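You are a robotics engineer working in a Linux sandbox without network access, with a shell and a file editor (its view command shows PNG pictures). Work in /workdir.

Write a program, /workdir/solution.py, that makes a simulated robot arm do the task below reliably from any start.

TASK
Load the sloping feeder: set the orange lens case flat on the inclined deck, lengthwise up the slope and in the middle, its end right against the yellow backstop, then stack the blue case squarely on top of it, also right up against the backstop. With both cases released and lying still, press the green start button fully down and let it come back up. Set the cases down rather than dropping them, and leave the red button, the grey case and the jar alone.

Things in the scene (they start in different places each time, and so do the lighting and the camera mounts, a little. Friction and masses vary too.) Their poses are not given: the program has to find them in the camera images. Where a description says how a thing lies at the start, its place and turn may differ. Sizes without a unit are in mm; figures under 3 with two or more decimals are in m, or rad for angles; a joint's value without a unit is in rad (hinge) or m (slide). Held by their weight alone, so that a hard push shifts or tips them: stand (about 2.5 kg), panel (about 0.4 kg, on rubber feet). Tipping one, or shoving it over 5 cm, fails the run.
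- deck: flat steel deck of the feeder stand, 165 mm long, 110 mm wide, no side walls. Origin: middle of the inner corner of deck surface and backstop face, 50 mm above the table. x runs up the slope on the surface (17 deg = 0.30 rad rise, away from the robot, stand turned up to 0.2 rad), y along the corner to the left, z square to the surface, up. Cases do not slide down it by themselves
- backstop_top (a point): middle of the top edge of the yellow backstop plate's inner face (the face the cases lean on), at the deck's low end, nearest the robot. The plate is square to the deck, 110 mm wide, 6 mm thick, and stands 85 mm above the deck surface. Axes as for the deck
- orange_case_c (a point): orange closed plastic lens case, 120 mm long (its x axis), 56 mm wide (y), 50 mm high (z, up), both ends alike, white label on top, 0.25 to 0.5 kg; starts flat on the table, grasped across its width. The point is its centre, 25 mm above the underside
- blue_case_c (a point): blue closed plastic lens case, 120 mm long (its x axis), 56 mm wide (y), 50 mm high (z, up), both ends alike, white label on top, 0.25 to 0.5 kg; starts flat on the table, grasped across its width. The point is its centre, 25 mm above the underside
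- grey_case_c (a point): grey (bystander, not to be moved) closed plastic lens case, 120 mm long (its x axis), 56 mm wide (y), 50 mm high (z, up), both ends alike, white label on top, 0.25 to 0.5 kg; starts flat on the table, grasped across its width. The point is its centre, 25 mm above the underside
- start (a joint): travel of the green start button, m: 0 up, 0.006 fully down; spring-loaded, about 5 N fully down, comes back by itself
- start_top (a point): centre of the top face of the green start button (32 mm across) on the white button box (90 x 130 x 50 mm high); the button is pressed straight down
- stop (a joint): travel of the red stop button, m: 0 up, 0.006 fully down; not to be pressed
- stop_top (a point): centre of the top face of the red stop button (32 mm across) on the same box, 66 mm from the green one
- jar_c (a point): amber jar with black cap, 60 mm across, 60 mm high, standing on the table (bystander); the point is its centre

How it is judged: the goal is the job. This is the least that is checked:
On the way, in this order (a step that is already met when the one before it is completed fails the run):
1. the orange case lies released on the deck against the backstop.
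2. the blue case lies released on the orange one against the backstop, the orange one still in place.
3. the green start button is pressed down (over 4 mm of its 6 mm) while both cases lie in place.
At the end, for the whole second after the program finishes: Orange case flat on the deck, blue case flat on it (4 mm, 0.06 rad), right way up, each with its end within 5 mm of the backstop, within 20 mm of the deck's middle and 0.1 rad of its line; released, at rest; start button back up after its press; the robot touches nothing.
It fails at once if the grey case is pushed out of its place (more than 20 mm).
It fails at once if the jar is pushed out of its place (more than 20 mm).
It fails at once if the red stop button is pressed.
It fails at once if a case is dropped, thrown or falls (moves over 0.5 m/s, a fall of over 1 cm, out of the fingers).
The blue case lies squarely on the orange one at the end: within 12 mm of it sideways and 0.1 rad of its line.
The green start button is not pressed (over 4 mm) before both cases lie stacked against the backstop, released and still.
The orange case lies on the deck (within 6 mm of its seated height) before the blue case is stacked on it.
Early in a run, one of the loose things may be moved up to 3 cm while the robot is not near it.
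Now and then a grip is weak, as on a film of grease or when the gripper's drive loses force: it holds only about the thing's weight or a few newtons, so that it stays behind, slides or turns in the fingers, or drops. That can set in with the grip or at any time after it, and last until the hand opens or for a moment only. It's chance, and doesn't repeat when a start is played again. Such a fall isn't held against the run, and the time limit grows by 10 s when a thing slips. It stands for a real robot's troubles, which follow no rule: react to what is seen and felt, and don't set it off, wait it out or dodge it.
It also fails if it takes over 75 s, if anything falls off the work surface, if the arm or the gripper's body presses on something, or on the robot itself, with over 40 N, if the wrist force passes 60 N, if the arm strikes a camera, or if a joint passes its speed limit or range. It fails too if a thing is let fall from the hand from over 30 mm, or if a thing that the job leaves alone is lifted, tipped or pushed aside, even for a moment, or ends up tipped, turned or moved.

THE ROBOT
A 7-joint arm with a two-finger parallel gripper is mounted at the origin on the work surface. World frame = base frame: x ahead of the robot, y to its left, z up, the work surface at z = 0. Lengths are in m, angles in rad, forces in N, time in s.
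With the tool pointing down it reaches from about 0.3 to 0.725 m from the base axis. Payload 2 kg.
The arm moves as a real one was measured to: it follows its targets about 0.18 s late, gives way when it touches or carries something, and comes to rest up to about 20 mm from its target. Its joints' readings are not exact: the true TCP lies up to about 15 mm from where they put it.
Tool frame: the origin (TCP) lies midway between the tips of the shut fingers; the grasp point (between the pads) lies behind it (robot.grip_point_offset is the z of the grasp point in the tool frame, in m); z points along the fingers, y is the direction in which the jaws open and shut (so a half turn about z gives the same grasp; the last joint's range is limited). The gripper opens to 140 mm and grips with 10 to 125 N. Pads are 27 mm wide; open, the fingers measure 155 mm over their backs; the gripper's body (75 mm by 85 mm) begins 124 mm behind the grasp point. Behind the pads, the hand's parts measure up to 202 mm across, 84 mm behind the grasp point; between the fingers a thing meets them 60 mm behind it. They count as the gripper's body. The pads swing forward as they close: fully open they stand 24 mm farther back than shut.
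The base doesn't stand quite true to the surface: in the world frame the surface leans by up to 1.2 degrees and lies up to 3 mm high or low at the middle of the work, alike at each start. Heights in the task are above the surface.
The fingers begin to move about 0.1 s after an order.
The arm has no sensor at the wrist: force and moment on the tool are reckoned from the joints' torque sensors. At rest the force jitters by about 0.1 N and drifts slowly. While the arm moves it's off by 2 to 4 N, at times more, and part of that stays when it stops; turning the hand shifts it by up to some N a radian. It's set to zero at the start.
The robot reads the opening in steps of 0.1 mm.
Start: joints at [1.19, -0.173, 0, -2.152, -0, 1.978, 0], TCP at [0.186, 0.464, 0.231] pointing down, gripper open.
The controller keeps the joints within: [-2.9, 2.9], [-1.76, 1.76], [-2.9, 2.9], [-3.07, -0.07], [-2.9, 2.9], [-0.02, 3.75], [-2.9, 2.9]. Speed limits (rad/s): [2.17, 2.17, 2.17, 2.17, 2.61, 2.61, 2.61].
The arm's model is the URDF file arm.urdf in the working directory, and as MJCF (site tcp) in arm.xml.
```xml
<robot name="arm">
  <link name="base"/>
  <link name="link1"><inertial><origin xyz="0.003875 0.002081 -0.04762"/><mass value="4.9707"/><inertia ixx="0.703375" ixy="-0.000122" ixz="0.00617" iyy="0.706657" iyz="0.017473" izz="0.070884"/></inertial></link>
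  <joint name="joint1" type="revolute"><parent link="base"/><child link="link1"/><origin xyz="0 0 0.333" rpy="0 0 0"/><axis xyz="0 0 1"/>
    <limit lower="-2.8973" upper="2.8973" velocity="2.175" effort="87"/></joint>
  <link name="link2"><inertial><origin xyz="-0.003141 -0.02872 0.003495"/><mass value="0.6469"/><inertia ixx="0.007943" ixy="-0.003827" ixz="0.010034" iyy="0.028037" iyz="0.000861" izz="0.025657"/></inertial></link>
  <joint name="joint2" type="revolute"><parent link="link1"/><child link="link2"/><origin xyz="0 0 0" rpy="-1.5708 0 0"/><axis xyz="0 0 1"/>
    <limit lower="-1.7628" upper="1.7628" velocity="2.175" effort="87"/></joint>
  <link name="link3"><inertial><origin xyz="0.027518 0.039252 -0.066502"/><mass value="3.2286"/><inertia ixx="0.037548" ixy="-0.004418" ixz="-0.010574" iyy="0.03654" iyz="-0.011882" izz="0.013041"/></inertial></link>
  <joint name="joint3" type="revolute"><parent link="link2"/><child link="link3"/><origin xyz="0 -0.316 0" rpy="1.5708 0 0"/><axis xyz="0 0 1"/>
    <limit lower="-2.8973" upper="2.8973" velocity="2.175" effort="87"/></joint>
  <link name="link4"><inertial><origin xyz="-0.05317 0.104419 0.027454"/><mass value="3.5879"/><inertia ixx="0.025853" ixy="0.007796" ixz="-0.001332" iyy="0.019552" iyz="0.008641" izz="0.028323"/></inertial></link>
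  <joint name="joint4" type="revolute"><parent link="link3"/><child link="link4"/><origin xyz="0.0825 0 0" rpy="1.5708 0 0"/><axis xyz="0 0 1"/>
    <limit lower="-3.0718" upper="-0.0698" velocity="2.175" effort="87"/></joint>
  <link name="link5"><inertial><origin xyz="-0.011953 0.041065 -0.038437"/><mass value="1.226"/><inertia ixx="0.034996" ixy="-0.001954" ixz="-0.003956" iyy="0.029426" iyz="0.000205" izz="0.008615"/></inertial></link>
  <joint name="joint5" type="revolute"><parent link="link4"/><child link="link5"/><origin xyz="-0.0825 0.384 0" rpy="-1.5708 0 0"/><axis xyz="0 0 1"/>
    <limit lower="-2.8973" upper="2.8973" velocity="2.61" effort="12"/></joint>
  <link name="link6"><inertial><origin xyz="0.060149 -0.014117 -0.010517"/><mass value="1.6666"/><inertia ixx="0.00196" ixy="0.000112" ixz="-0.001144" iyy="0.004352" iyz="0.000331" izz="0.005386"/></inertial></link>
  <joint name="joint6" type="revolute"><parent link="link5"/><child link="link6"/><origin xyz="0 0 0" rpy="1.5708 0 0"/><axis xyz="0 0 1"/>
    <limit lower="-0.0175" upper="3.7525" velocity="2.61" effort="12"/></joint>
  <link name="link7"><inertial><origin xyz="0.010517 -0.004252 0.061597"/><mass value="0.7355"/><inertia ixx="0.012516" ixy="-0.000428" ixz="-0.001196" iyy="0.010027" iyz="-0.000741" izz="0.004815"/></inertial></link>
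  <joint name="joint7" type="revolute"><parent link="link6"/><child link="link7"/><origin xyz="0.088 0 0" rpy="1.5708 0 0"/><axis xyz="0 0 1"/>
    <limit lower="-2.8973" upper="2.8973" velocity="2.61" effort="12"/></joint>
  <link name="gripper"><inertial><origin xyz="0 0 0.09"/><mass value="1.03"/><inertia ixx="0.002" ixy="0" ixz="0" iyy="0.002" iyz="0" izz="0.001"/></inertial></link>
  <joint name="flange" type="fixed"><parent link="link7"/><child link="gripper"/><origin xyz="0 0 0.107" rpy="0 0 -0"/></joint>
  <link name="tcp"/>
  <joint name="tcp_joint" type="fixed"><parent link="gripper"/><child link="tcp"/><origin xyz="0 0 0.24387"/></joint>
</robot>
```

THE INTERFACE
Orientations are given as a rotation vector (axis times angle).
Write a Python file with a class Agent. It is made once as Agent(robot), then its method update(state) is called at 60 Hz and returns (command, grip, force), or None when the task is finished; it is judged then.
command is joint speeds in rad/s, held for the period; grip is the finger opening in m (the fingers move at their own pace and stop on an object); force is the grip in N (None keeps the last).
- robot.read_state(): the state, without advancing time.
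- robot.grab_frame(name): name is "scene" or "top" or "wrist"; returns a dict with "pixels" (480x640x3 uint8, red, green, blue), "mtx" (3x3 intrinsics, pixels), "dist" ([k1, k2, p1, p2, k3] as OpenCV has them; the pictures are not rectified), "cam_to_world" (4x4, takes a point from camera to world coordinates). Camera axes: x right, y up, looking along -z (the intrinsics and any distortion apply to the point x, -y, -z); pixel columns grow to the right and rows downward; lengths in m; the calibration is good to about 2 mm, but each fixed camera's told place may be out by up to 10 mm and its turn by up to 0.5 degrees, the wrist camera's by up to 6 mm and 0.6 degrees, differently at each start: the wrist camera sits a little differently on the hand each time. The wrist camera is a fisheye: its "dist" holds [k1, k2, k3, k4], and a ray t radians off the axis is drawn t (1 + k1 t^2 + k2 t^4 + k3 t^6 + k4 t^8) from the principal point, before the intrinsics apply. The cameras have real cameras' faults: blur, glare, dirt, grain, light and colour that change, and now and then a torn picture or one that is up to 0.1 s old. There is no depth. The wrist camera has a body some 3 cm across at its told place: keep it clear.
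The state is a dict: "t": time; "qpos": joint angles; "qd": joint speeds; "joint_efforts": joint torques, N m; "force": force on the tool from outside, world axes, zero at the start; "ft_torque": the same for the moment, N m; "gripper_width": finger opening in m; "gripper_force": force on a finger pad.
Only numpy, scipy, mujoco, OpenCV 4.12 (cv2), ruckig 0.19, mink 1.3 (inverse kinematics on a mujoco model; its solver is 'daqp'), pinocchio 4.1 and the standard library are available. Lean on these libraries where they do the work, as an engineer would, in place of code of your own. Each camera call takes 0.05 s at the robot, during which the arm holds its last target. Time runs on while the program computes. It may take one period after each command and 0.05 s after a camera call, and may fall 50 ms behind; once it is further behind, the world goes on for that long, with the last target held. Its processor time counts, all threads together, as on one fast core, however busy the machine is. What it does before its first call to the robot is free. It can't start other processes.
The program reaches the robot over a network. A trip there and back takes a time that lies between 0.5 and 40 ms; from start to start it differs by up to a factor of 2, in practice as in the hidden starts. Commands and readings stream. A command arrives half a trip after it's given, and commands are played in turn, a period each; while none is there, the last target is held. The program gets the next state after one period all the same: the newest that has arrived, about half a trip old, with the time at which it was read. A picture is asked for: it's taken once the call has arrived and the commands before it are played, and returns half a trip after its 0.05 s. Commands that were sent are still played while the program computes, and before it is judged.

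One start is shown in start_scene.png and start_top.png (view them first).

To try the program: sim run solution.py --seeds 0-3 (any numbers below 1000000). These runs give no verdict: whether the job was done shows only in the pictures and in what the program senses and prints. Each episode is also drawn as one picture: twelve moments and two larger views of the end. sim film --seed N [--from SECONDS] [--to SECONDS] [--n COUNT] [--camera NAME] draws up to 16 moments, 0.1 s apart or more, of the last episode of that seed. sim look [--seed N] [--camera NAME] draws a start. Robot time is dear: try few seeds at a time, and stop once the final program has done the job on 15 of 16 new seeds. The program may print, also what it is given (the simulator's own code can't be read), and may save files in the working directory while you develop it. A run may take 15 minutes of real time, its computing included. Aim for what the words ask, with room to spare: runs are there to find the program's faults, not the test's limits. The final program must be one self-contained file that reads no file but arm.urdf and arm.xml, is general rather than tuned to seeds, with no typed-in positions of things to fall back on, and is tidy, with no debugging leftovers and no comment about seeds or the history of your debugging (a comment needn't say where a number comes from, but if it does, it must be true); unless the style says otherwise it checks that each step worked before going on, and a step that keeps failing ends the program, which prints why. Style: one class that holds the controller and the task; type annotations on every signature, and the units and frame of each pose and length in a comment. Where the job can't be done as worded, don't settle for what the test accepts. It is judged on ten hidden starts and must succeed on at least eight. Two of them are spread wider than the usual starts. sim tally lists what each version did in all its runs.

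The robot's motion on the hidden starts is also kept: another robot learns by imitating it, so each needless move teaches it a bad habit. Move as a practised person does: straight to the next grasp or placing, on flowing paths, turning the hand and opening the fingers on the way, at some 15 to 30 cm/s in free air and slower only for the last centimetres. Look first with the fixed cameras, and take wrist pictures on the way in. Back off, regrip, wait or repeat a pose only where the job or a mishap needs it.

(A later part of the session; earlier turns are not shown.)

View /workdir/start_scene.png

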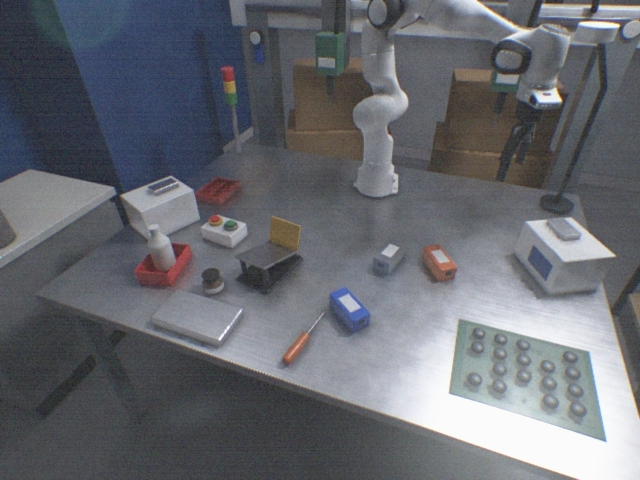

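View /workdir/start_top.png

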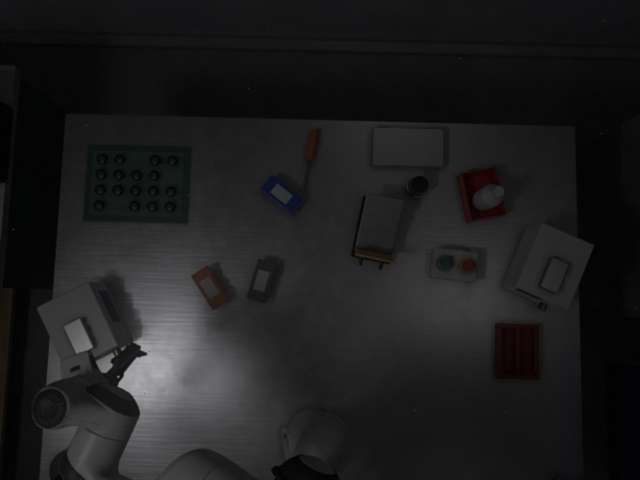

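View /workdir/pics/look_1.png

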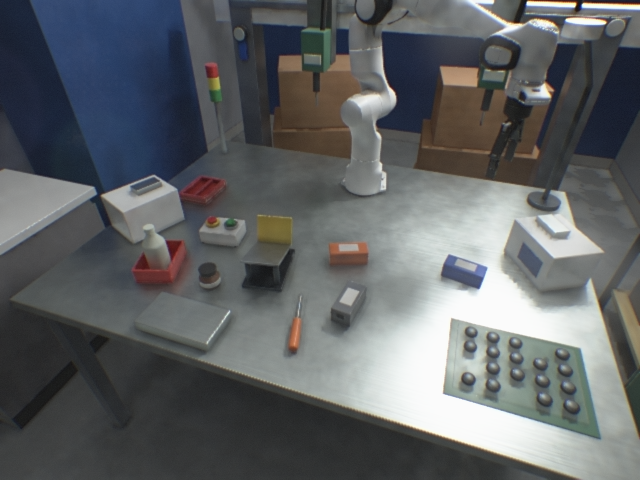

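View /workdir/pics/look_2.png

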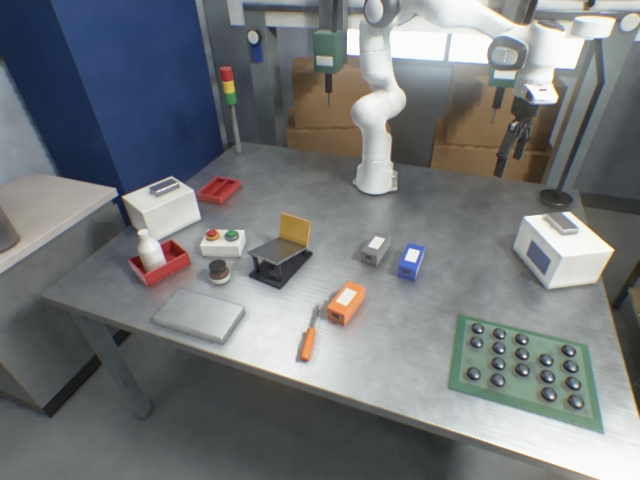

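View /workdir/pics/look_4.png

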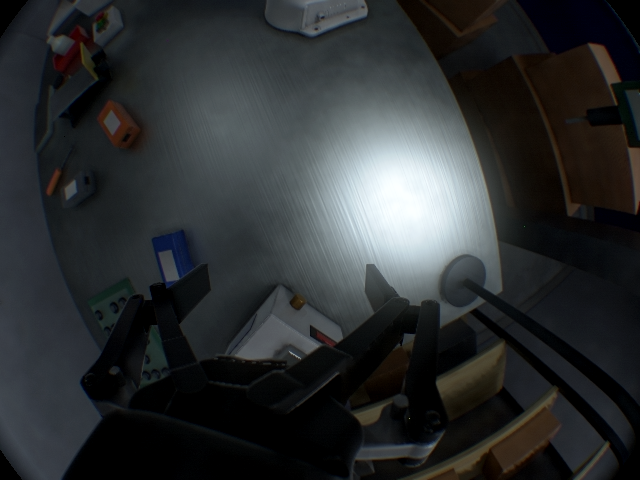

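```bash
cd /workdir; mkdir -p data; cat > probe0.py <<'E'
import numpy as np, pickle, time, os
class Agent:
    def __init__(s, robot):
        s.r=robot
        print([a for a in dir(robot) if not a.startswith('_')], robot.grip_point_offset)
    def update(s, st):
        out={'st':st}
        for n in ['top','scene','wrist']:
            out[n]=[s.r.grab_frame(n) for _ in range(2)]
        print(st, s.r.read_state()['t'])
        np.set_printoptions(precision=4,suppress=True)
        for n in ['top','scene','wrist']:
            f=out[n][0]; print(n,list(f.keys()),f['mtx'],f['dist'],f['cam_to_world'])
        k=len([x for x in os.listdir('/workdir/data') if x.startswith('p0')])
        pickle.dump(out,open(f'/workdir/data/p0_{time.time():.3f}.pkl','wb'))
        return None
E
time sim run probe0.py --seeds 0-1; ls data pics
```

```text
seed 0: ran (1.6 s)
  peaks (forces smoothed over 0.04 s; joint_speed as a share of its limit): {'wrist_N': 0.03, 'joint_speed': 0.0}
  printed:
    ['MotionError', 'grab_frame', 'grip_point_offset', 'read_state'] -0.0188
    {'t': 0.0, 'qpos': array([ 1.18999754e+00, -1.67740956e-01,  4.42390431e-06, -2.15091367e+00,
           -2.01574325e-07,  1.97847646e+00,  4.64646369e-06]), 'qd': array([-0.00296587, -0.0011296 , -0.0021314 ,  0.00040177,  0.00176348,
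            0.00480987,  0.00053645]), 'joint_efforts': array([  0.17901893, -26.61903735,   0.04503921,  24.2388701 ,
             0.66072283,   2.63577388,  -0.03594421]), 'force': array([0., 0., 0.]), 'ft_torque': array([-0.0015548 , -0.0010057 , -0.00233867]), 'gripper_force': 0.0, 'gripper_width': 0.139977} 0.3
    top ['pixels', 'mtx', 'dist', 'cam_to_world'] [[534.53   0.   319.5 ]
     [  0.   534.53 239.5 ]
     [  0.     0.     1.  ]] [0. 0. 0. 0. 0.] [[-0.0102  0.9949 -0.1002  0.398 ]
     [-0.9999 -0.0103 -0.0009 -0.0118]
     [-0.0019  0.1002  0.995   1.5949]
     [ 0.      0.      0.      1.    ]]
    scene ['pixels', 'mtx', 'dist', 'cam_to_world'] [[392.7    0.   324.58]
     [  0.   392.06 242.39]
     [  0.     0.     1.  ]] [-0.054   0.0604 -0.0001  0.0004 -0.0197] [[-0.3486 -0.5876  0.7302  1.3883]
     [ 0.9372 -0.2268  0.2649  0.3174]
     [ 0.01    0.7767  0.6297  0.8489]
     [ 0.      0.      0.      1.    ]]
    wrist ['pixels', 'mtx', 'dist', 'cam_to_world'] [[248.5     0.    316.248]
     [  0.    248.508 242.588]
     [  0.      0.      1.   ]] [-0.0245 -0.0006  0.0028 -0.0015] [[-0.9288 -0.3617 -0.0804  0.1347]
     [ 0.3706 -0.9064 -0.2028  0.4064]
     [ 0.0005 -0.2182  0.9759  0.4532]
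     [ 0.      0.      0.      1.    ]]
seed 1: ran (1.61 s)
  peaks (forces smoothed over 0.04 s; joint_speed as a share of its limit): {'wrist_N': 0.03, 'joint_speed': 0.0}
  printed:
    ['MotionError', 'grab_frame', 'grip_point_offset', 'read_state'] -0.0188
    {'t': 0.0, 'qpos': array([ 1.19000049e+00, -1.67738248e-01,  3.03883277e-07, -2.15091661e+00,
            6.32976522e-07,  1.97848427e+00, -1.19290784e-06]), 'qd': array([-2.53660312e-03, -3.93984306e-05,  3.46928733e-03,  2.94132294e-03,
            2.13196988e-03,  2.58161064e-03,  1.37747390e-03]), 'joint_efforts': array([  0.1810513 , -26.60391459,   0.05230927,  24.25687206,
             0.67419399,   2.64158208,  -0.03618099]), 'force': array([0., 0., 0.]), 'ft_torque': array([ 0.00230782, -0.00528019,  0.0015622 ]), 'gripper_force': 0.0, 'gripper_width': 0.139977} 0.3083
    top ['pixels', 'mtx', 'dist', 'cam_to_world'] [[534.53   0.   319.5 ]
     [  0.   534.53 239.5 ]
     [  0.     0.     1.  ]] [0. 0. 0. 0. 0.] [[-0.0199  0.994  -0.1077  0.3753]
     [-0.9998 -0.0208 -0.007   0.0003]
     [-0.0092  0.1075  0.9942  1.6126]
     [ 0.      0.      0.      1.    ]]
    scene ['pixels', 'mtx', 'dist', 'cam_to_world'] [[392.7    0.   324.58]
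     [  0.   392.06 242.39]
     [  0.     0.     1.  ]] [-0.054   0.0604 -0.0001  0.0004 -0.0197] [[-0.3212 -0.5839  0.7456  1.3932]
     [ 0.947  -0.2052  0.2472  0.2973]
     [ 0.0087  0.7855  0.6189  0.8067]
     [ 0.      0.      0.      1.    ]]
    wrist ['pixels', 'mtx', 'dist', 'cam_to_world'] [[248.5     0.    316.248]
     [  0.    248.508 242.588]
     [  0.      0.      1.   ]] [-0.0245 -0.0006  0.0028 -0.0015] [[-0.9288 -0.3617 -0.0804  0.1347]
     [ 0.3706 -0.9064 -0.2028  0.4064]
     [ 0.0005 -0.2182  0.9759  0.4532]
     [ 0.      0.      0.      1.    ]]
2 run
data:
p0_1799222405.190.pkl
p0_1799222405.620.pkl

pics:
look_1.png
look_2.png
look_3.png
look_4.png

real	0m6.219s
user	0m0.033s
sys	0m0.004s
```

```bash
cd /workdir; rm data/*; cat > probe0.py <<'E'
import numpy as np, pickle, time
class Agent:
    def __init__(s, robot): s.r=robot
    def update(s, st):
        out={'st':st}
        for n in ['top','scene','wrist']:
            out[n]=[s.r.grab_frame(n) for _ in range(2)]
        pickle.dump(out,open(f'/workdir/data/p0_{time.time():.3f}.pkl','wb'))
        return None
E
sim run probe0.py --seeds 0-11 | grep -c ran; cat > v.py <<'E'
import pickle,glob,cv2,numpy as np
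fs=sorted(glob.glob('data/p0*'))
D=[pickle.load(open(f,'rb')) for f in fs]
for n,sl in [('top',np.s_[110:380,130:560]),('scene',np.s_[170:440,120:550])]:
    ims=[d[n][0]['pixels'][sl] for d in D]
    M=np.vstack([np.hstack(ims[i:i+3]) for i in range(0,12,3)])
    cv2.imwrite(f'pics/m_{n}.png',M[...,::-1])
import mujoco
m=mujoco.MjModel.from_xml_path('arm.xml');d=mujoco.MjData(m)
np.set_printoptions(precision=4,suppress=True)
for x in D[:3]:
    d.qpos[:]=x['st']['qpos'];mujoco.mj_forward(m,d)
    T=np.eye(4);T[:3,:3]=d.site_xmat[0].reshape(3,3);T[:3,3]=d.site_xpos[0]
    print(T,np.linalg.inv(T)@x['wrist'][0]['cam_to_world'])
E
python v.py
```

View /workdir/pics/m_top.png

View /workdir/pics/m_scene.png

```text
12
[[ 0.3717  0.9284 -0.0018  0.1858]
 [ 0.9284 -0.3717 -0.0044  0.464 ]
 [-0.0047 -0.     -1.      0.2287]
 [ 0.      0.      0.      1.    ]] [[-0.0012 -0.9749 -0.2228 -0.0735]
 [-1.      0.001   0.0007 -0.026 ]
 [-0.0004  0.2228 -0.9749 -0.2241]
 [ 0.      0.      0.      1.    ]]
[[ 0.3717  0.9284 -0.0018  0.1858]
 [ 0.9284 -0.3717 -0.0044  0.464 ]
 [-0.0047 -0.     -1.      0.2287]
 [ 0.      0.      0.      1.    ]] [[-0.0012 -0.9749 -0.2228 -0.0735]
 [-1.      0.0011  0.0007 -0.026 ]
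 [-0.0004  0.2228 -0.9749 -0.2241]
 [ 0.      0.      0.      1.    ]]
[[ 0.3717  0.9284 -0.0018  0.1858]
 [ 0.9284 -0.3717 -0.0044  0.464 ]
 [-0.0047 -0.     -1.      0.2287]
 [ 0.      0.      0.      1.    ]] [[-0.0012 -0.9749 -0.2228 -0.0736]
 [-1.      0.0011  0.0007 -0.026 ]
 [-0.0004  0.2228 -0.9749 -0.2241]
 [ 0.      0.      0.      1.    ]]
```

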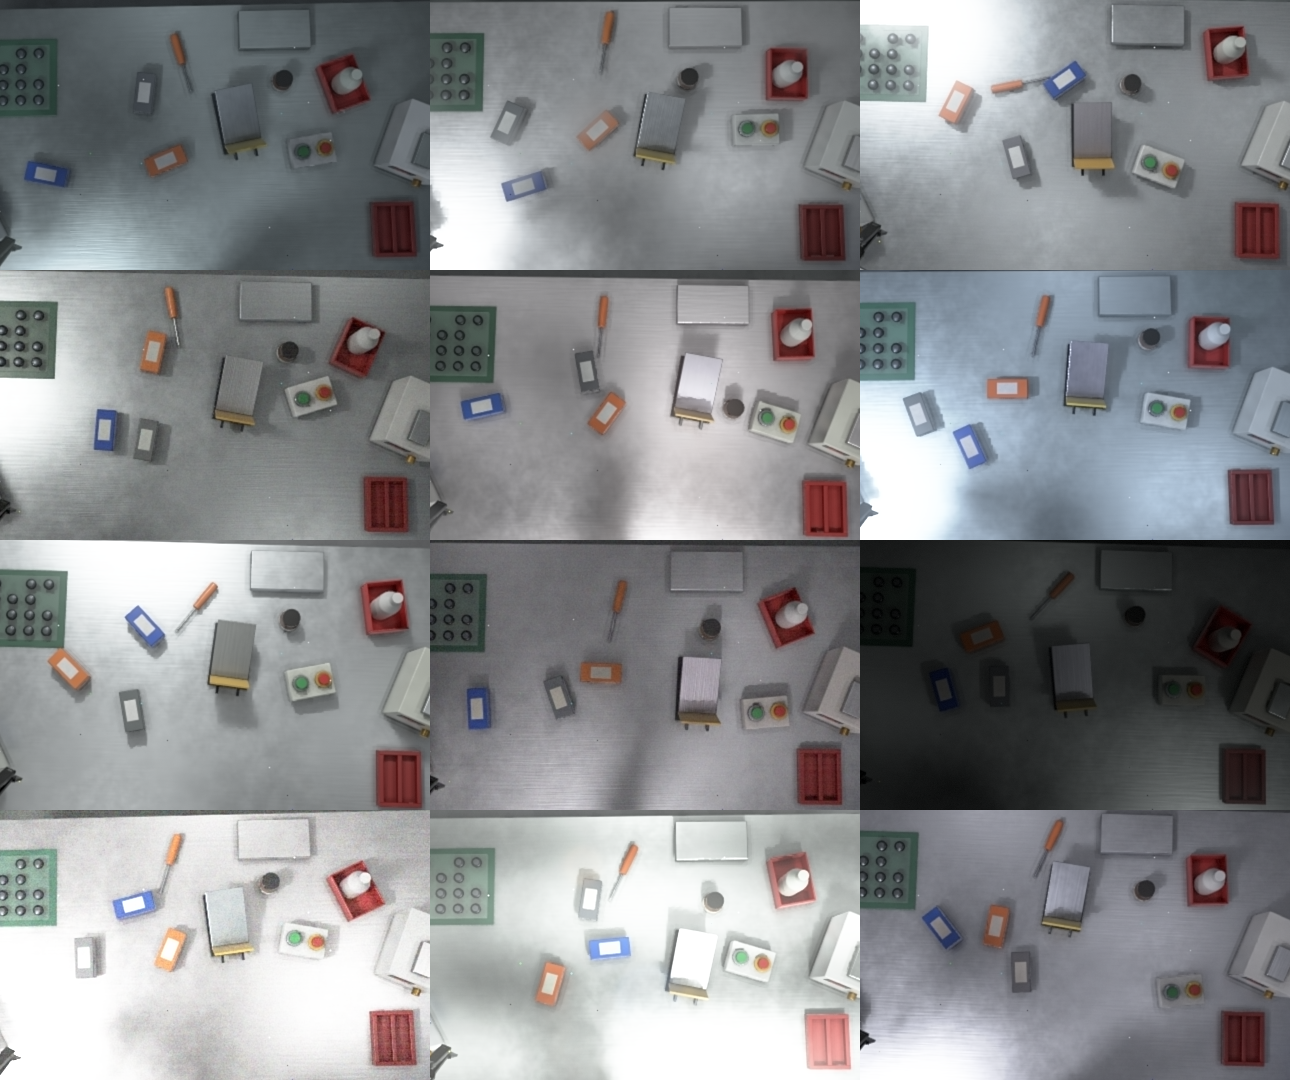

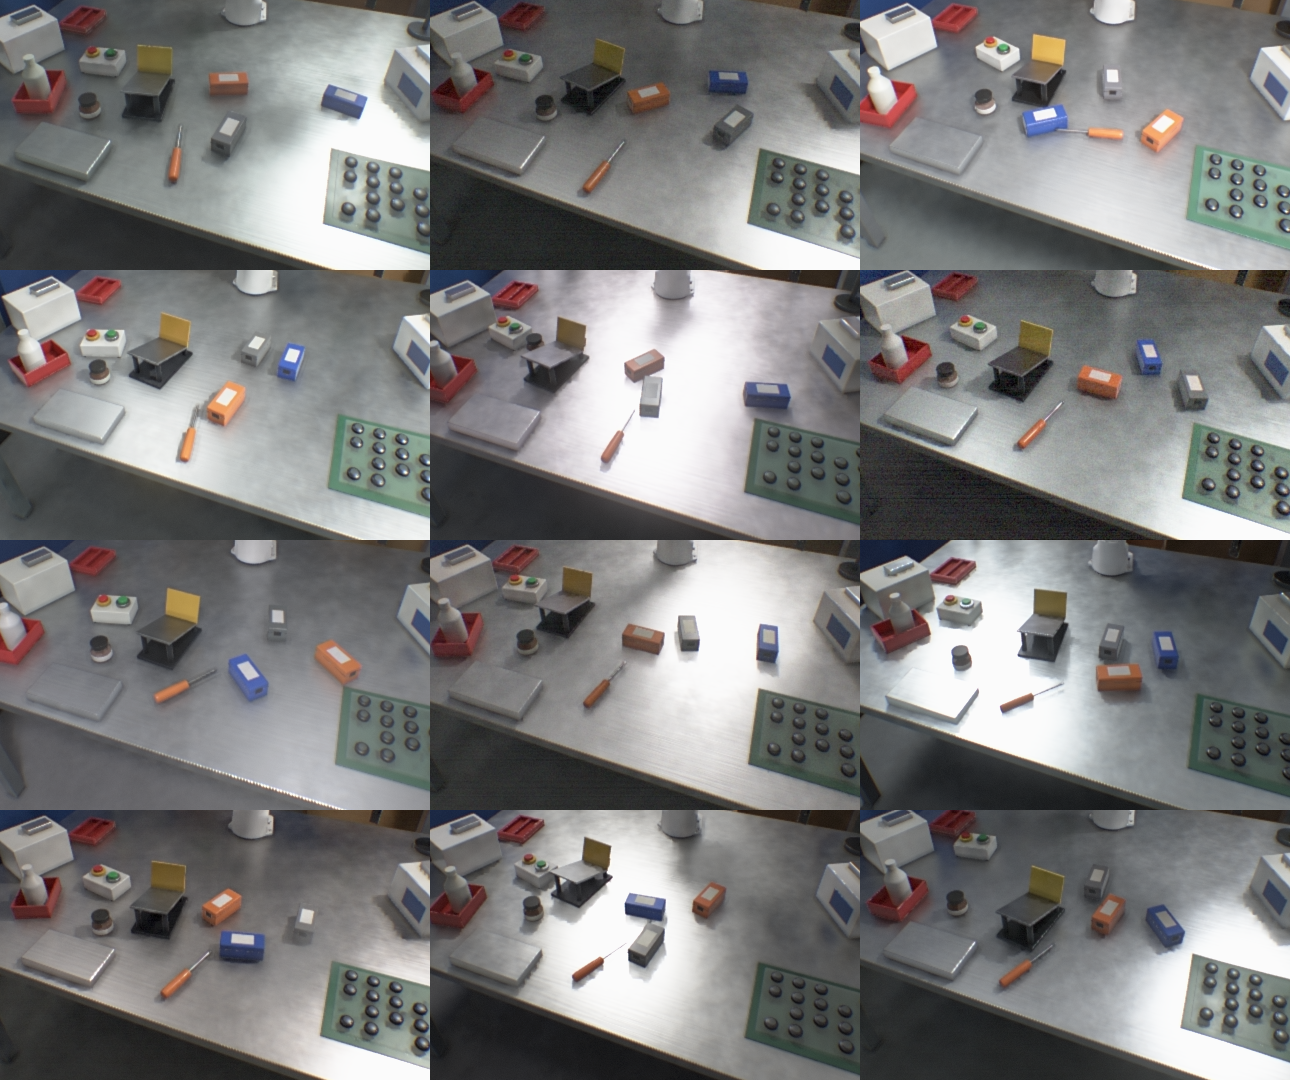

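```bash
cd /workdir; cat > v.py <<'E'
import pickle,glob,cv2,numpy as np
fs=sorted(glob.glob('data/p0*'))
D=[pickle.load(open(f,'rb')) for f in fs]
a=cv2.resize(D[2]['scene'][0]['pixels'][190:330,220:440],None,fx=5,fy=5,interpolation=cv2.INTER_CUBIC)
b=cv2.resize(D[2]['top'][0]['pixels'][165:305,270:490],None,fx=5,fy=5,interpolation=cv2.INTER_CUBIC)
cv2.imwrite('pics/z.png',np.vstack([a,b])[...,::-1])
ims=[d['wrist'][0]['pixels'] for d in D[:6]]
cv2.imwrite('pics/z2.png',np.vstack([np.hstack(ims[i:i+2]) for i in range(0,6,2)])[...,::-1])
E
python v.py
```

View /workdir/pics/z.png

View /workdir/pics/z2.png

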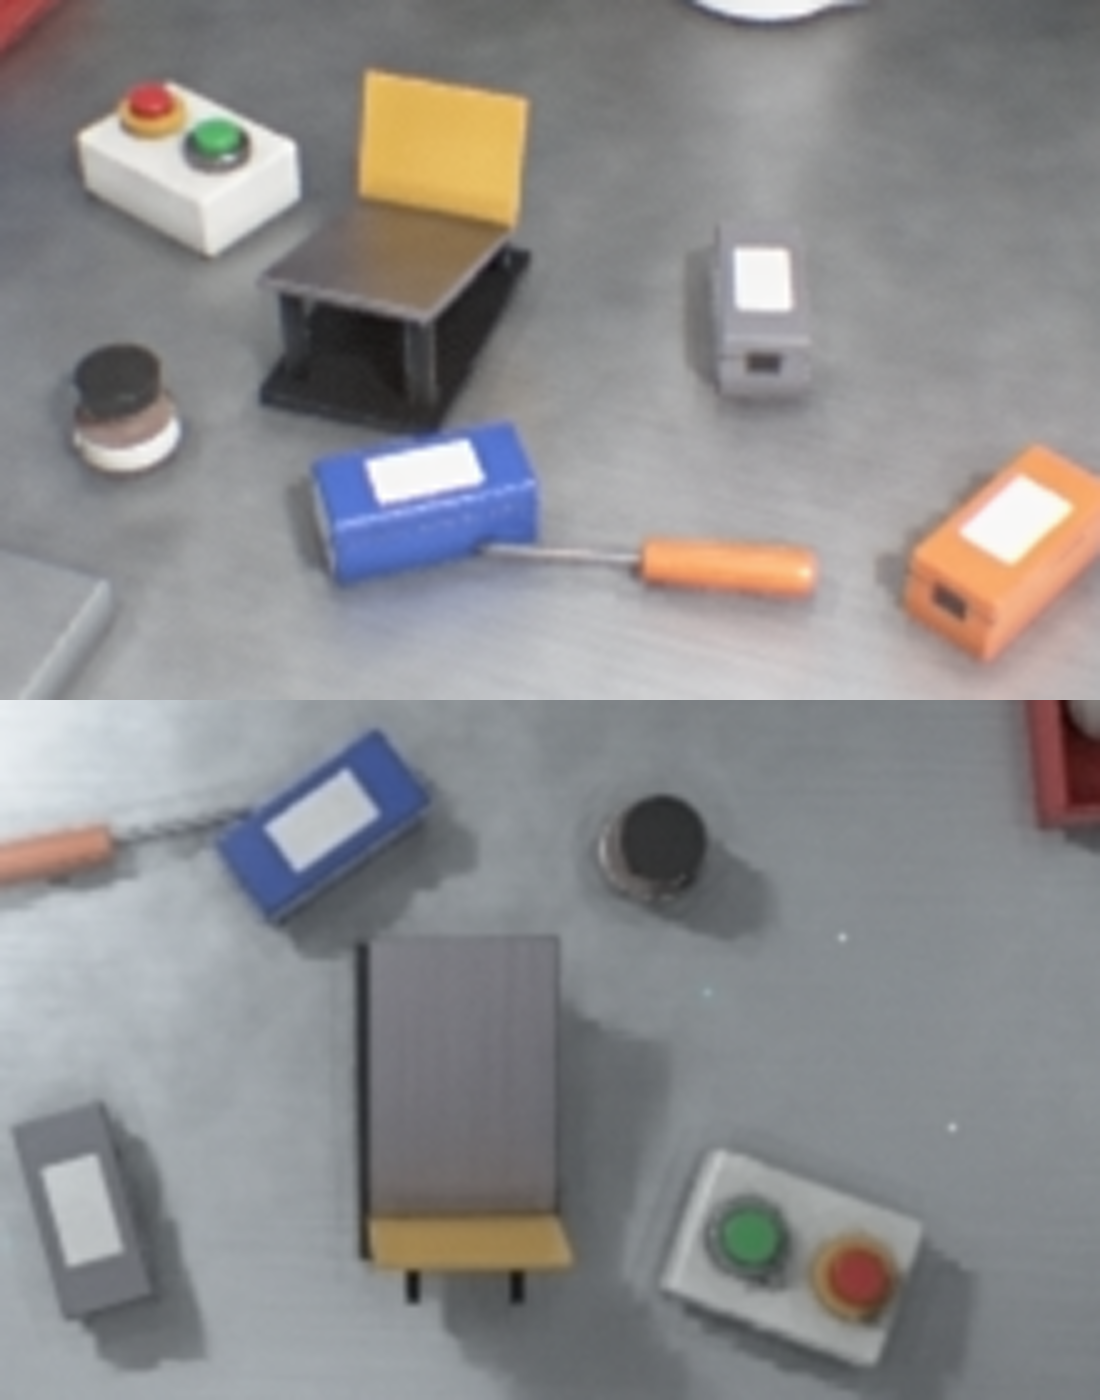

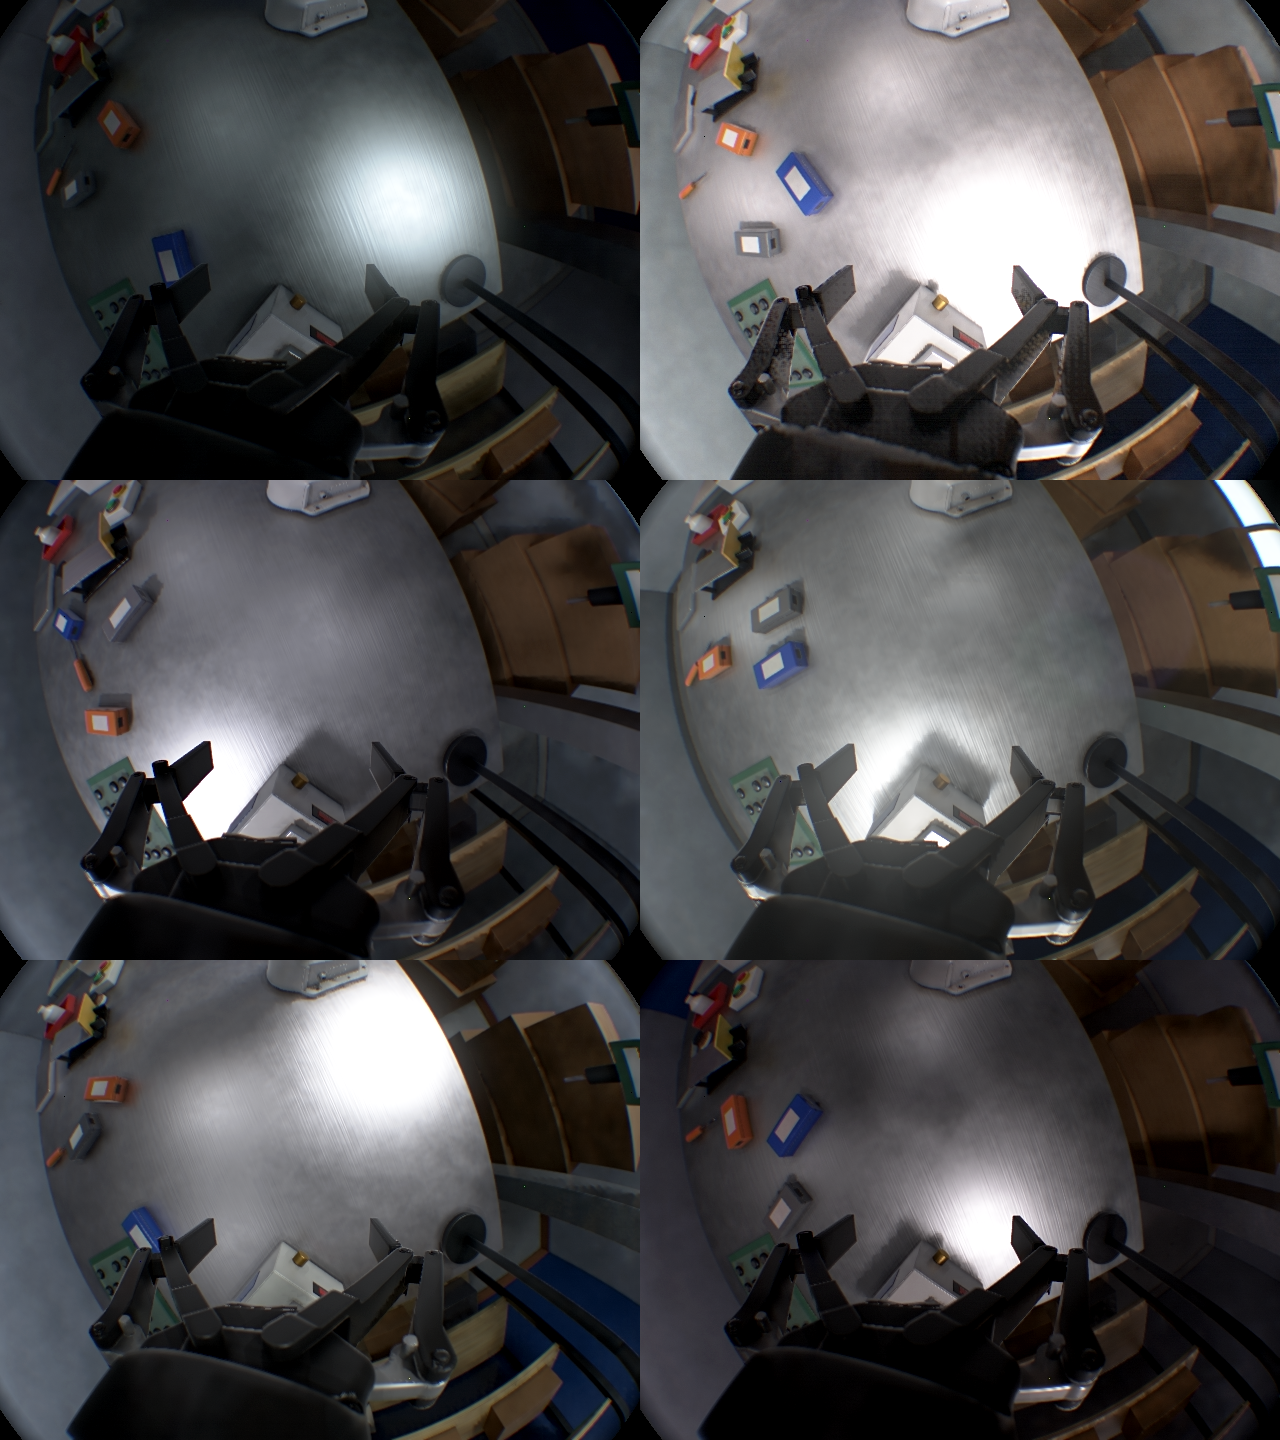

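```bash
cd /workdir; cat > probe1.py <<'E'
import numpy as np, pickle, time, mujoco
from scipy.spatial.transform import Rotation as Ro
DT=1/60
class Agent:
    def __init__(s, robot):
        s.r=robot; s.m=mujoco.MjModel.from_xml_path('arm.xml'); s.d=mujoco.MjData(s.m); s.log=[]; s.g=None
    def fk(s,q):
        s.d.qpos[:]=q; mujoco.mj_kinematics(s.m,s.d); mujoco.mj_comPos(s.m,s.d)
        J=np.zeros((6,7)); mujoco.mj_jacSite(s.m,s.d,J[:3],J[3:],0)
        return s.d.site_xpos[0].copy(), s.d.site_xmat[0].reshape(3,3).copy(), J
    def ik(s,q,p,R):
        for _ in range(3):
            a,B,J=s.fk(q); e=np.r_[p-a,Ro.from_matrix(R@B.T).as_rotvec()]
            q=q+J.T@np.linalg.solve(J@J.T+1e-5*np.eye(6),e)
        return q
    def run(s):
        q=s.st['qpos'].copy(); p0,R0,_=s.fk(q)
        def Rz(y,t=0): return (Ro.from_euler('z',y)*Ro.from_euler('y',-t)*Ro.from_euler('x',np.pi)).as_matrix()
        for p,R,T,W in [([.5,.2,.2],Rz(.5),2,1),([.5,.2,.1],Rz(.5),1,1),([.5,.2,.22],Rz(.5),1,.7),([.5,-.1,.25],Rz(0,.3),1.8,1),([.5,-.1,.23],Rz(0,.3),1.5,.7),([.48,-.1,.23],Rz(0,.3),1.5,.7),([.5,-.1,.25],Rz(0,.3),1.5,.7),([.65,.2,.2],Rz(-.8),2,1),([.4,.1,.2],Rz(1),2,1)]:
            p=np.array(p); rv=Ro.from_matrix(R@R0.T).as_rotvec(); n=int(T/DT)
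            for i in range(1,n+1+int(W/DT)):
                u=min(1,i/n); u=u**3*(10-15*u+6*u*u)
                q2=s.ik(q,p0+u*(p-p0),Ro.from_rotvec(rv*u).as_matrix()@R0)
                s.log.append((s.st,q2)); v=(q2-q)/DT; q=q2
                yield v,(.14 if len(s.log)<100 else .0 if len(s.log)<300 else .085),60
            p0,R0=p,R
        pickle.dump(s.log,open(f'/workdir/data/p1_{time.time():.3f}.pkl','wb'))
    def update(s, st):
        s.st=st
        if s.g is None: s.g=s.run()
        return next(s.g,None)
E
sim run probe1.py --seeds 0-1
cat > plot.py <<'E'
import numpy as np,cv2
def plot(rows,name,W=1500,H=150):
    out=[]
    for title,t,ys in rows:
        im=np.full((H,W,3),255,np.uint8); ys=np.array(ys,float); ys=ys if ys.ndim==2 else ys[None]
        lo,hi=np.nanmin(ys),np.nanmax(ys); hi=max(hi,lo+1e-9); t=np.array(t)
        X=lambda a:60+(a-t[0])/(t[-1]-t[0])*(W-70); Y=lambda a:H-8-(a-lo)/(hi-lo)*(H-16)
        for k in range(int(np.ceil(t[0])),int(t[-1])+1):
            cv2.line(im,(int(X(k)),0),(int(X(k)),H),(225,)*3); cv2.putText(im,str(k),(int(X(k)),H-2),0,.35,(0,0,0))
        if lo<0<hi: cv2.line(im,(60,int(Y(0))),(W,int(Y(0))),(180,)*3)
        for y,c in zip(ys,[(0,0,220),(0,160,0),(220,0,0),(0,0,0),(200,0,200),(0,160,200),(150,150,0)]):
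            cv2.polylines(im,[np.int32(np.c_[X(t),Y(y)])],False,c,1,cv2.LINE_AA)
        cv2.putText(im,f'{hi:.3g}',(0,12),0,.4,(0,0,0));cv2.putText(im,f'{lo:.3g}',(0,H-4),0,.4,(0,0,0));cv2.putText(im,title,(0,H//2),0,.4,(0,0,0))
        cv2.line(im,(0,H-1),(W,H-1),(0,0,0)); out.append(im)
    cv2.imwrite(name,np.vstack(out))
E
cat > v.py <<'E'
import pickle,glob,numpy as np
from plot import plot
from probe1 import Agent
A=Agent(None)
L=pickle.load(open(sorted(glob.glob('data/p1*'))[0],'rb'))
t=np.array([l[0]['t'] for l in L]);q=np.array([l[0]['qpos'] for l in L]);qt=np.array([l[1] for l in L]);F=np.array([l[0]['force'] for l in L])
print(np.unique(np.round(np.diff(t),4),return_counts=True))
v=np.gradient(qt,axis=0)*60
rows=[(f'j{j+1}',t,[qt[:,j]-q[:,j],v[:,j]*.18]) for j in range(7)]
P=np.array([A.fk(x)[0] for x in q]);Pt=np.array([A.fk(x)[0] for x in qt])
rows+=[('dP',t[11:],(Pt[:-11]-P[11:]).T),('F',t,F.T),('w',t,[l[0]['gripper_width'] for l in L])]
plot(rows,'pics/p.png',H=140)
E
python v.py
```

View /workdir/pics/p.png

```text
seed 0: ran (23.4 s)
  peaks (forces smoothed over 0.04 s; joint_speed as a share of its limit): {'wrist_N': 1.4, 'joint_speed': 0.58}
seed 1: ran (23.4 s)
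  peaks (forces smoothed over 0.04 s; joint_speed as a share of its limit): {'wrist_N': 1.42, 'joint_speed': 0.58}
seed 0 drawn, picture: /workdir/pics/film_16_0.png
seed 1 drawn, picture: /workdir/pics/film_16_1.png
2 run
(array([0.0166, 0.0167]), array([442, 883]))
```

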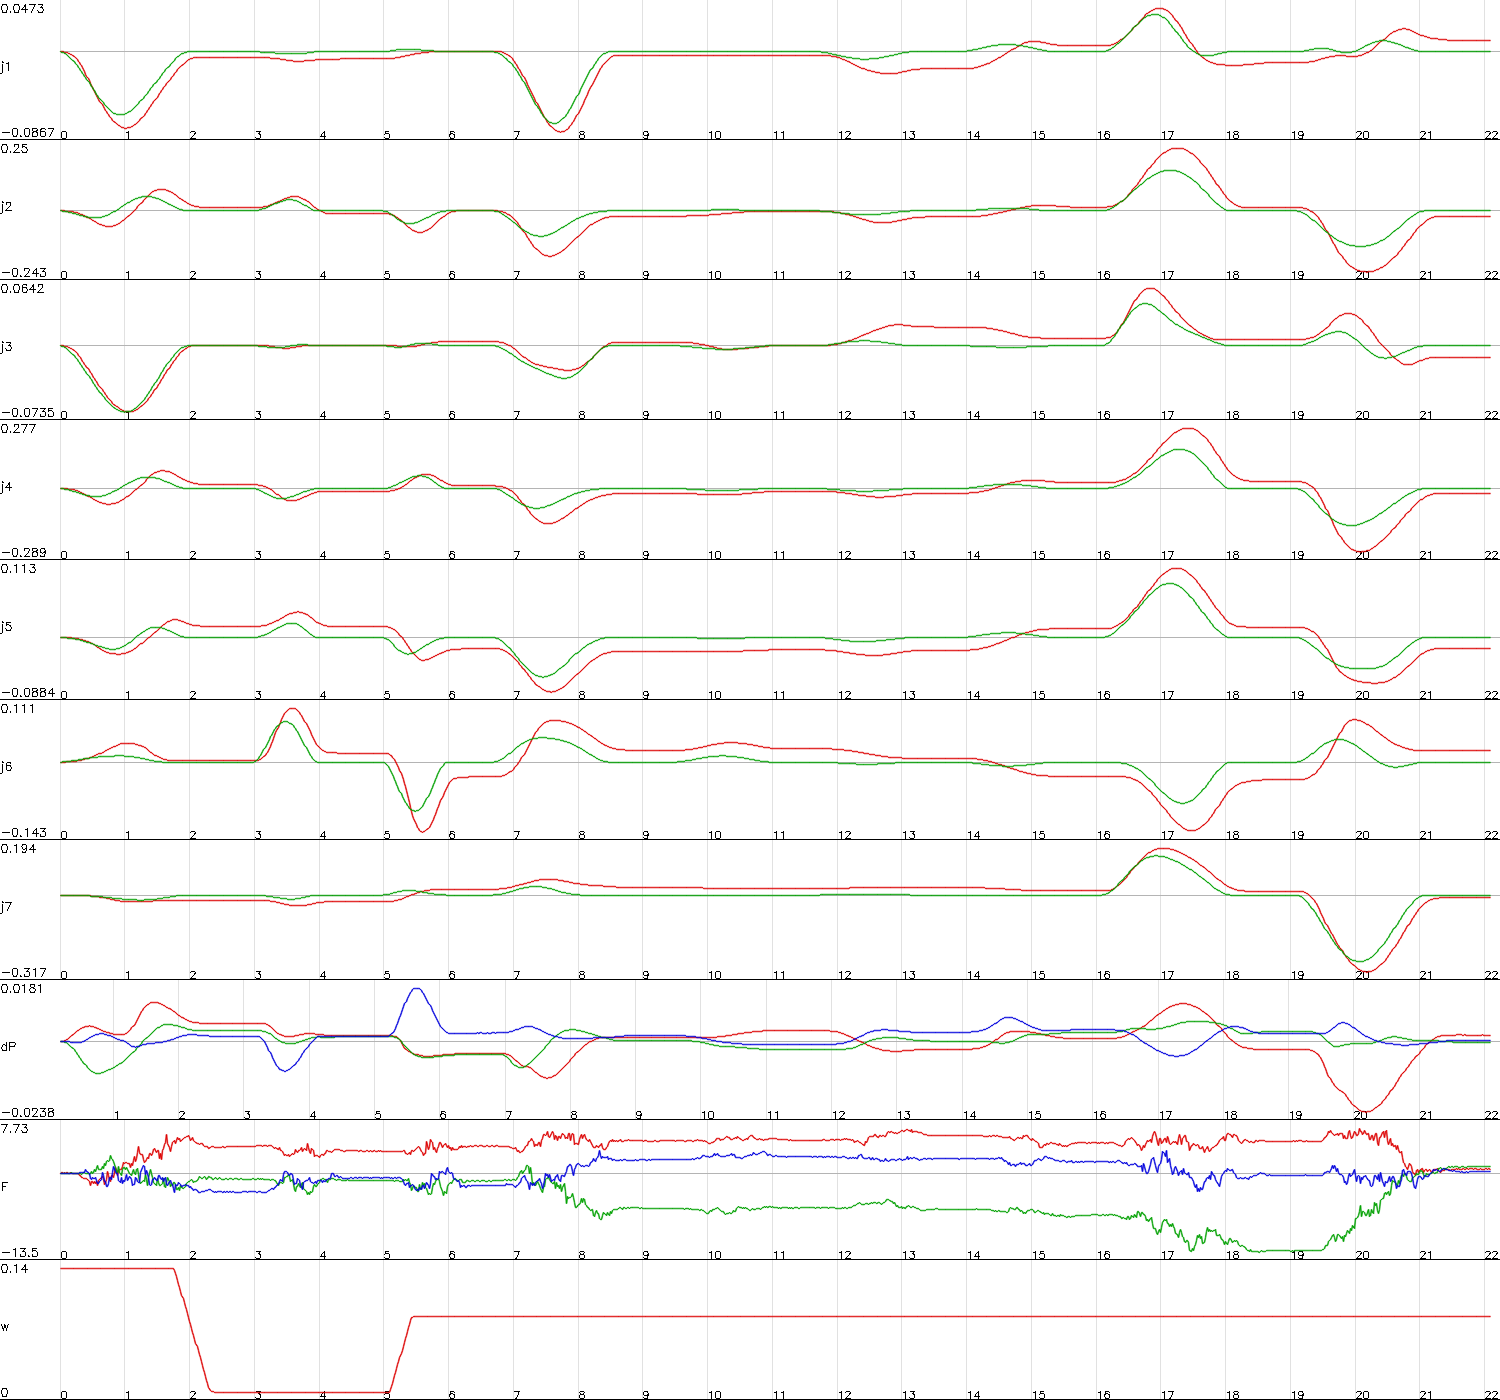

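```bash
cd /workdir; cat > v.py <<'E'
import pickle,glob,numpy as np,mujoco
from plot import plot
from probe1 import Agent
from scipy.signal import savgol_filter as sg
np.set_printoptions(precision=3,suppress=True,linewidth=160)
A=Agent(None)
for f in sorted(glob.glob('data/p1*')):
  L=pickle.load(open(f,'rb'))
  t=np.array([l[0]['t'] for l in L]);q=np.array([l[0]['qpos'] for l in L]);qt=np.array([l[1] for l in L]);tau=np.array([l[0]['joint_efforts'] for l in L])
  qd=sg(q,7,3,deriv=1,delta=1/60,axis=0);qdd=sg(q,11,3,deriv=2,delta=1/60,axis=0)
  ID=[];Js=[];G=[]
  for a,b,c in zip(q,qd,qdd):
    Js.append(A.fk(a)[2]);A.d.qvel[:]=0;mujoco.mj_forward(A.m,A.d);g=A.d.qfrc_bias.copy();A.d.qvel[:]=b;mujoco.mj_forward(A.m,A.d);M=np.zeros(7);mujoco.mj_mulM(A.m,A.d,M,c);ID.append(M+A.d.qfrc_bias-g);G.append(g)
  ID=np.array(ID);Js=np.array(Js);G=np.array(G)
  for dl in [1,2,3,4,5,6,7]:
    e=np.roll(qt,dl,0)-q;e[:dl]=0
    # K fixed to Kq prior; unknown: kx,kr,dx,dr,D(7),f(7),b(7),mass scale
    Kq=np.array([40,30,50,25,35,25,10.])
    rows=[];y=[]
    for i in range(10,len(t)):
      J=Js[i];Pt=J[:3].T@J[:3];Pr=J[3:].T@J[3:]
      X=np.c_[-Pt@e[i],-Pr@e[i],Pt@qd[i],Pr@qd[i],ID[i],np.diag(qd[i]),np.diag(np.sign(qd[i])),np.eye(7)]
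      k=np.abs(qd[i])>.01
      rows.append(X[k]);y.append((Kq*e[i])[k])
    X=np.vstack(rows);y=np.concatenate(y);w=np.linalg.lstsq(X,y,rcond=None)[0]
    print(dl,np.std(X@w-y).round(3),w[:5],w[5:12],w[12:19],w[19:])
plot([(f'j{j+1}',t,[(tau-G)[:,j],ID[:,j],qd[:,j]]) for j in range(7)],'pics/p.png')
E
python v.py
```

View /workdir/pics/p.png

```text
1 0.335 [40.315  1.377  0.32   0.36   0.568] [8.929 6.996 9.76  7.019 6.833 3.846 1.659] [0.409 0.634 0.451 0.54  0.675 0.789 0.256] [-0.134 -0.234  0.229  0.045 -0.058 -0.149  0.037]
2 0.297 [44.771  1.894  0.661  0.437  0.518] [8.177 6.606 8.863 6.662 6.213 3.515 1.494] [0.41  0.619 0.454 0.525 0.678 0.793 0.262] [-0.125 -0.246  0.242  0.043 -0.053 -0.148  0.036]
3 0.263 [47.586  2.214  0.623  0.462  0.464] [7.432 6.206 7.989 6.29  5.606 3.179 1.33 ] [0.413 0.603 0.454 0.512 0.678 0.793 0.265] [-0.113 -0.254  0.256  0.037 -0.049 -0.148  0.036]
4 0.235 [47.968  2.272  0.163  0.433  0.407] [6.712 5.794 7.15  5.902 5.02  2.843 1.17 ] [0.417 0.587 0.451 0.502 0.675 0.789 0.264] [-0.097 -0.257  0.272  0.027 -0.045 -0.149  0.036]
5 0.212 [45.47   2.075 -0.678  0.362  0.348] [6.029 5.369 6.349 5.498 4.461 2.509 1.016] [0.419 0.57  0.446 0.494 0.668 0.781 0.259] [-0.08  -0.254  0.288  0.013 -0.043 -0.15   0.036]
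6 0.195 [40.286  1.704 -1.761  0.274  0.29 ] [5.387 4.933 5.582 5.08  3.924 2.174 0.866] [0.42  0.553 0.44  0.486 0.658 0.769 0.251] [-0.064 -0.247  0.301 -0.004 -0.042 -0.151  0.037]
7 0.184 [33.232  1.272 -2.892  0.188  0.237] [4.78  4.486 4.838 4.652 3.4   1.832 0.717] [0.418 0.538 0.434 0.477 0.648 0.756 0.242] [-0.05  -0.238  0.311 -0.021 -0.043 -0.152  0.039]
1 0.335 [40.312  1.379  0.32   0.36   0.568] [8.929 6.996 9.759 7.019 6.833 3.846 1.659] [0.409 0.634 0.452 0.54  0.675 0.789 0.256] [-0.134 -0.234  0.229  0.045 -0.058 -0.149  0.037]
2 0.297 [44.778  1.898  0.662  0.438  0.518] [8.176 6.606 8.861 6.662 6.213 3.515 1.494] [0.41  0.619 0.454 0.525 0.678 0.793 0.262] [-0.125 -0.246  0.242  0.043 -0.053 -0.148  0.036]
3 0.263 [47.607  2.221  0.627  0.463  0.465] [7.432 6.206 7.987 6.291 5.606 3.179 1.33 ] [0.413 0.603 0.454 0.512 0.678 0.794 0.265] [-0.113 -0.254  0.256  0.037 -0.049 -0.148  0.036]
4 0.235 [48.004  2.28   0.168  0.434  0.407] [6.711 5.794 7.148 5.902 5.02  2.843 1.17 ] [0.417 0.587 0.452 0.502 0.675 0.79  0.264] [-0.097 -0.257  0.272  0.027 -0.045 -0.148  0.036]
5 0.212 [45.52   2.084 -0.672  0.364  0.348] [6.027 5.369 6.346 5.498 4.46  2.509 1.016] [0.419 0.57  0.447 0.493 0.668 0.781 0.259] [-0.08  -0.254  0.288  0.013 -0.043 -0.15   0.036]
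6 0.195 [40.346  1.713 -1.754  0.275  0.29 ] [5.386 4.933 5.579 5.08  3.924 2.173 0.865] [0.42  0.553 0.441 0.485 0.658 0.769 0.251] [-0.064 -0.247  0.301 -0.004 -0.042 -0.151  0.037]
7 0.184 [33.297  1.28  -2.886  0.189  0.237] [4.779 4.486 4.835 4.653 3.4   1.832 0.717] [0.419 0.538 0.434 0.477 0.648 0.756 0.242] [-0.05  -0.238  0.311 -0.021 -0.042 -0.151  0.039]
```

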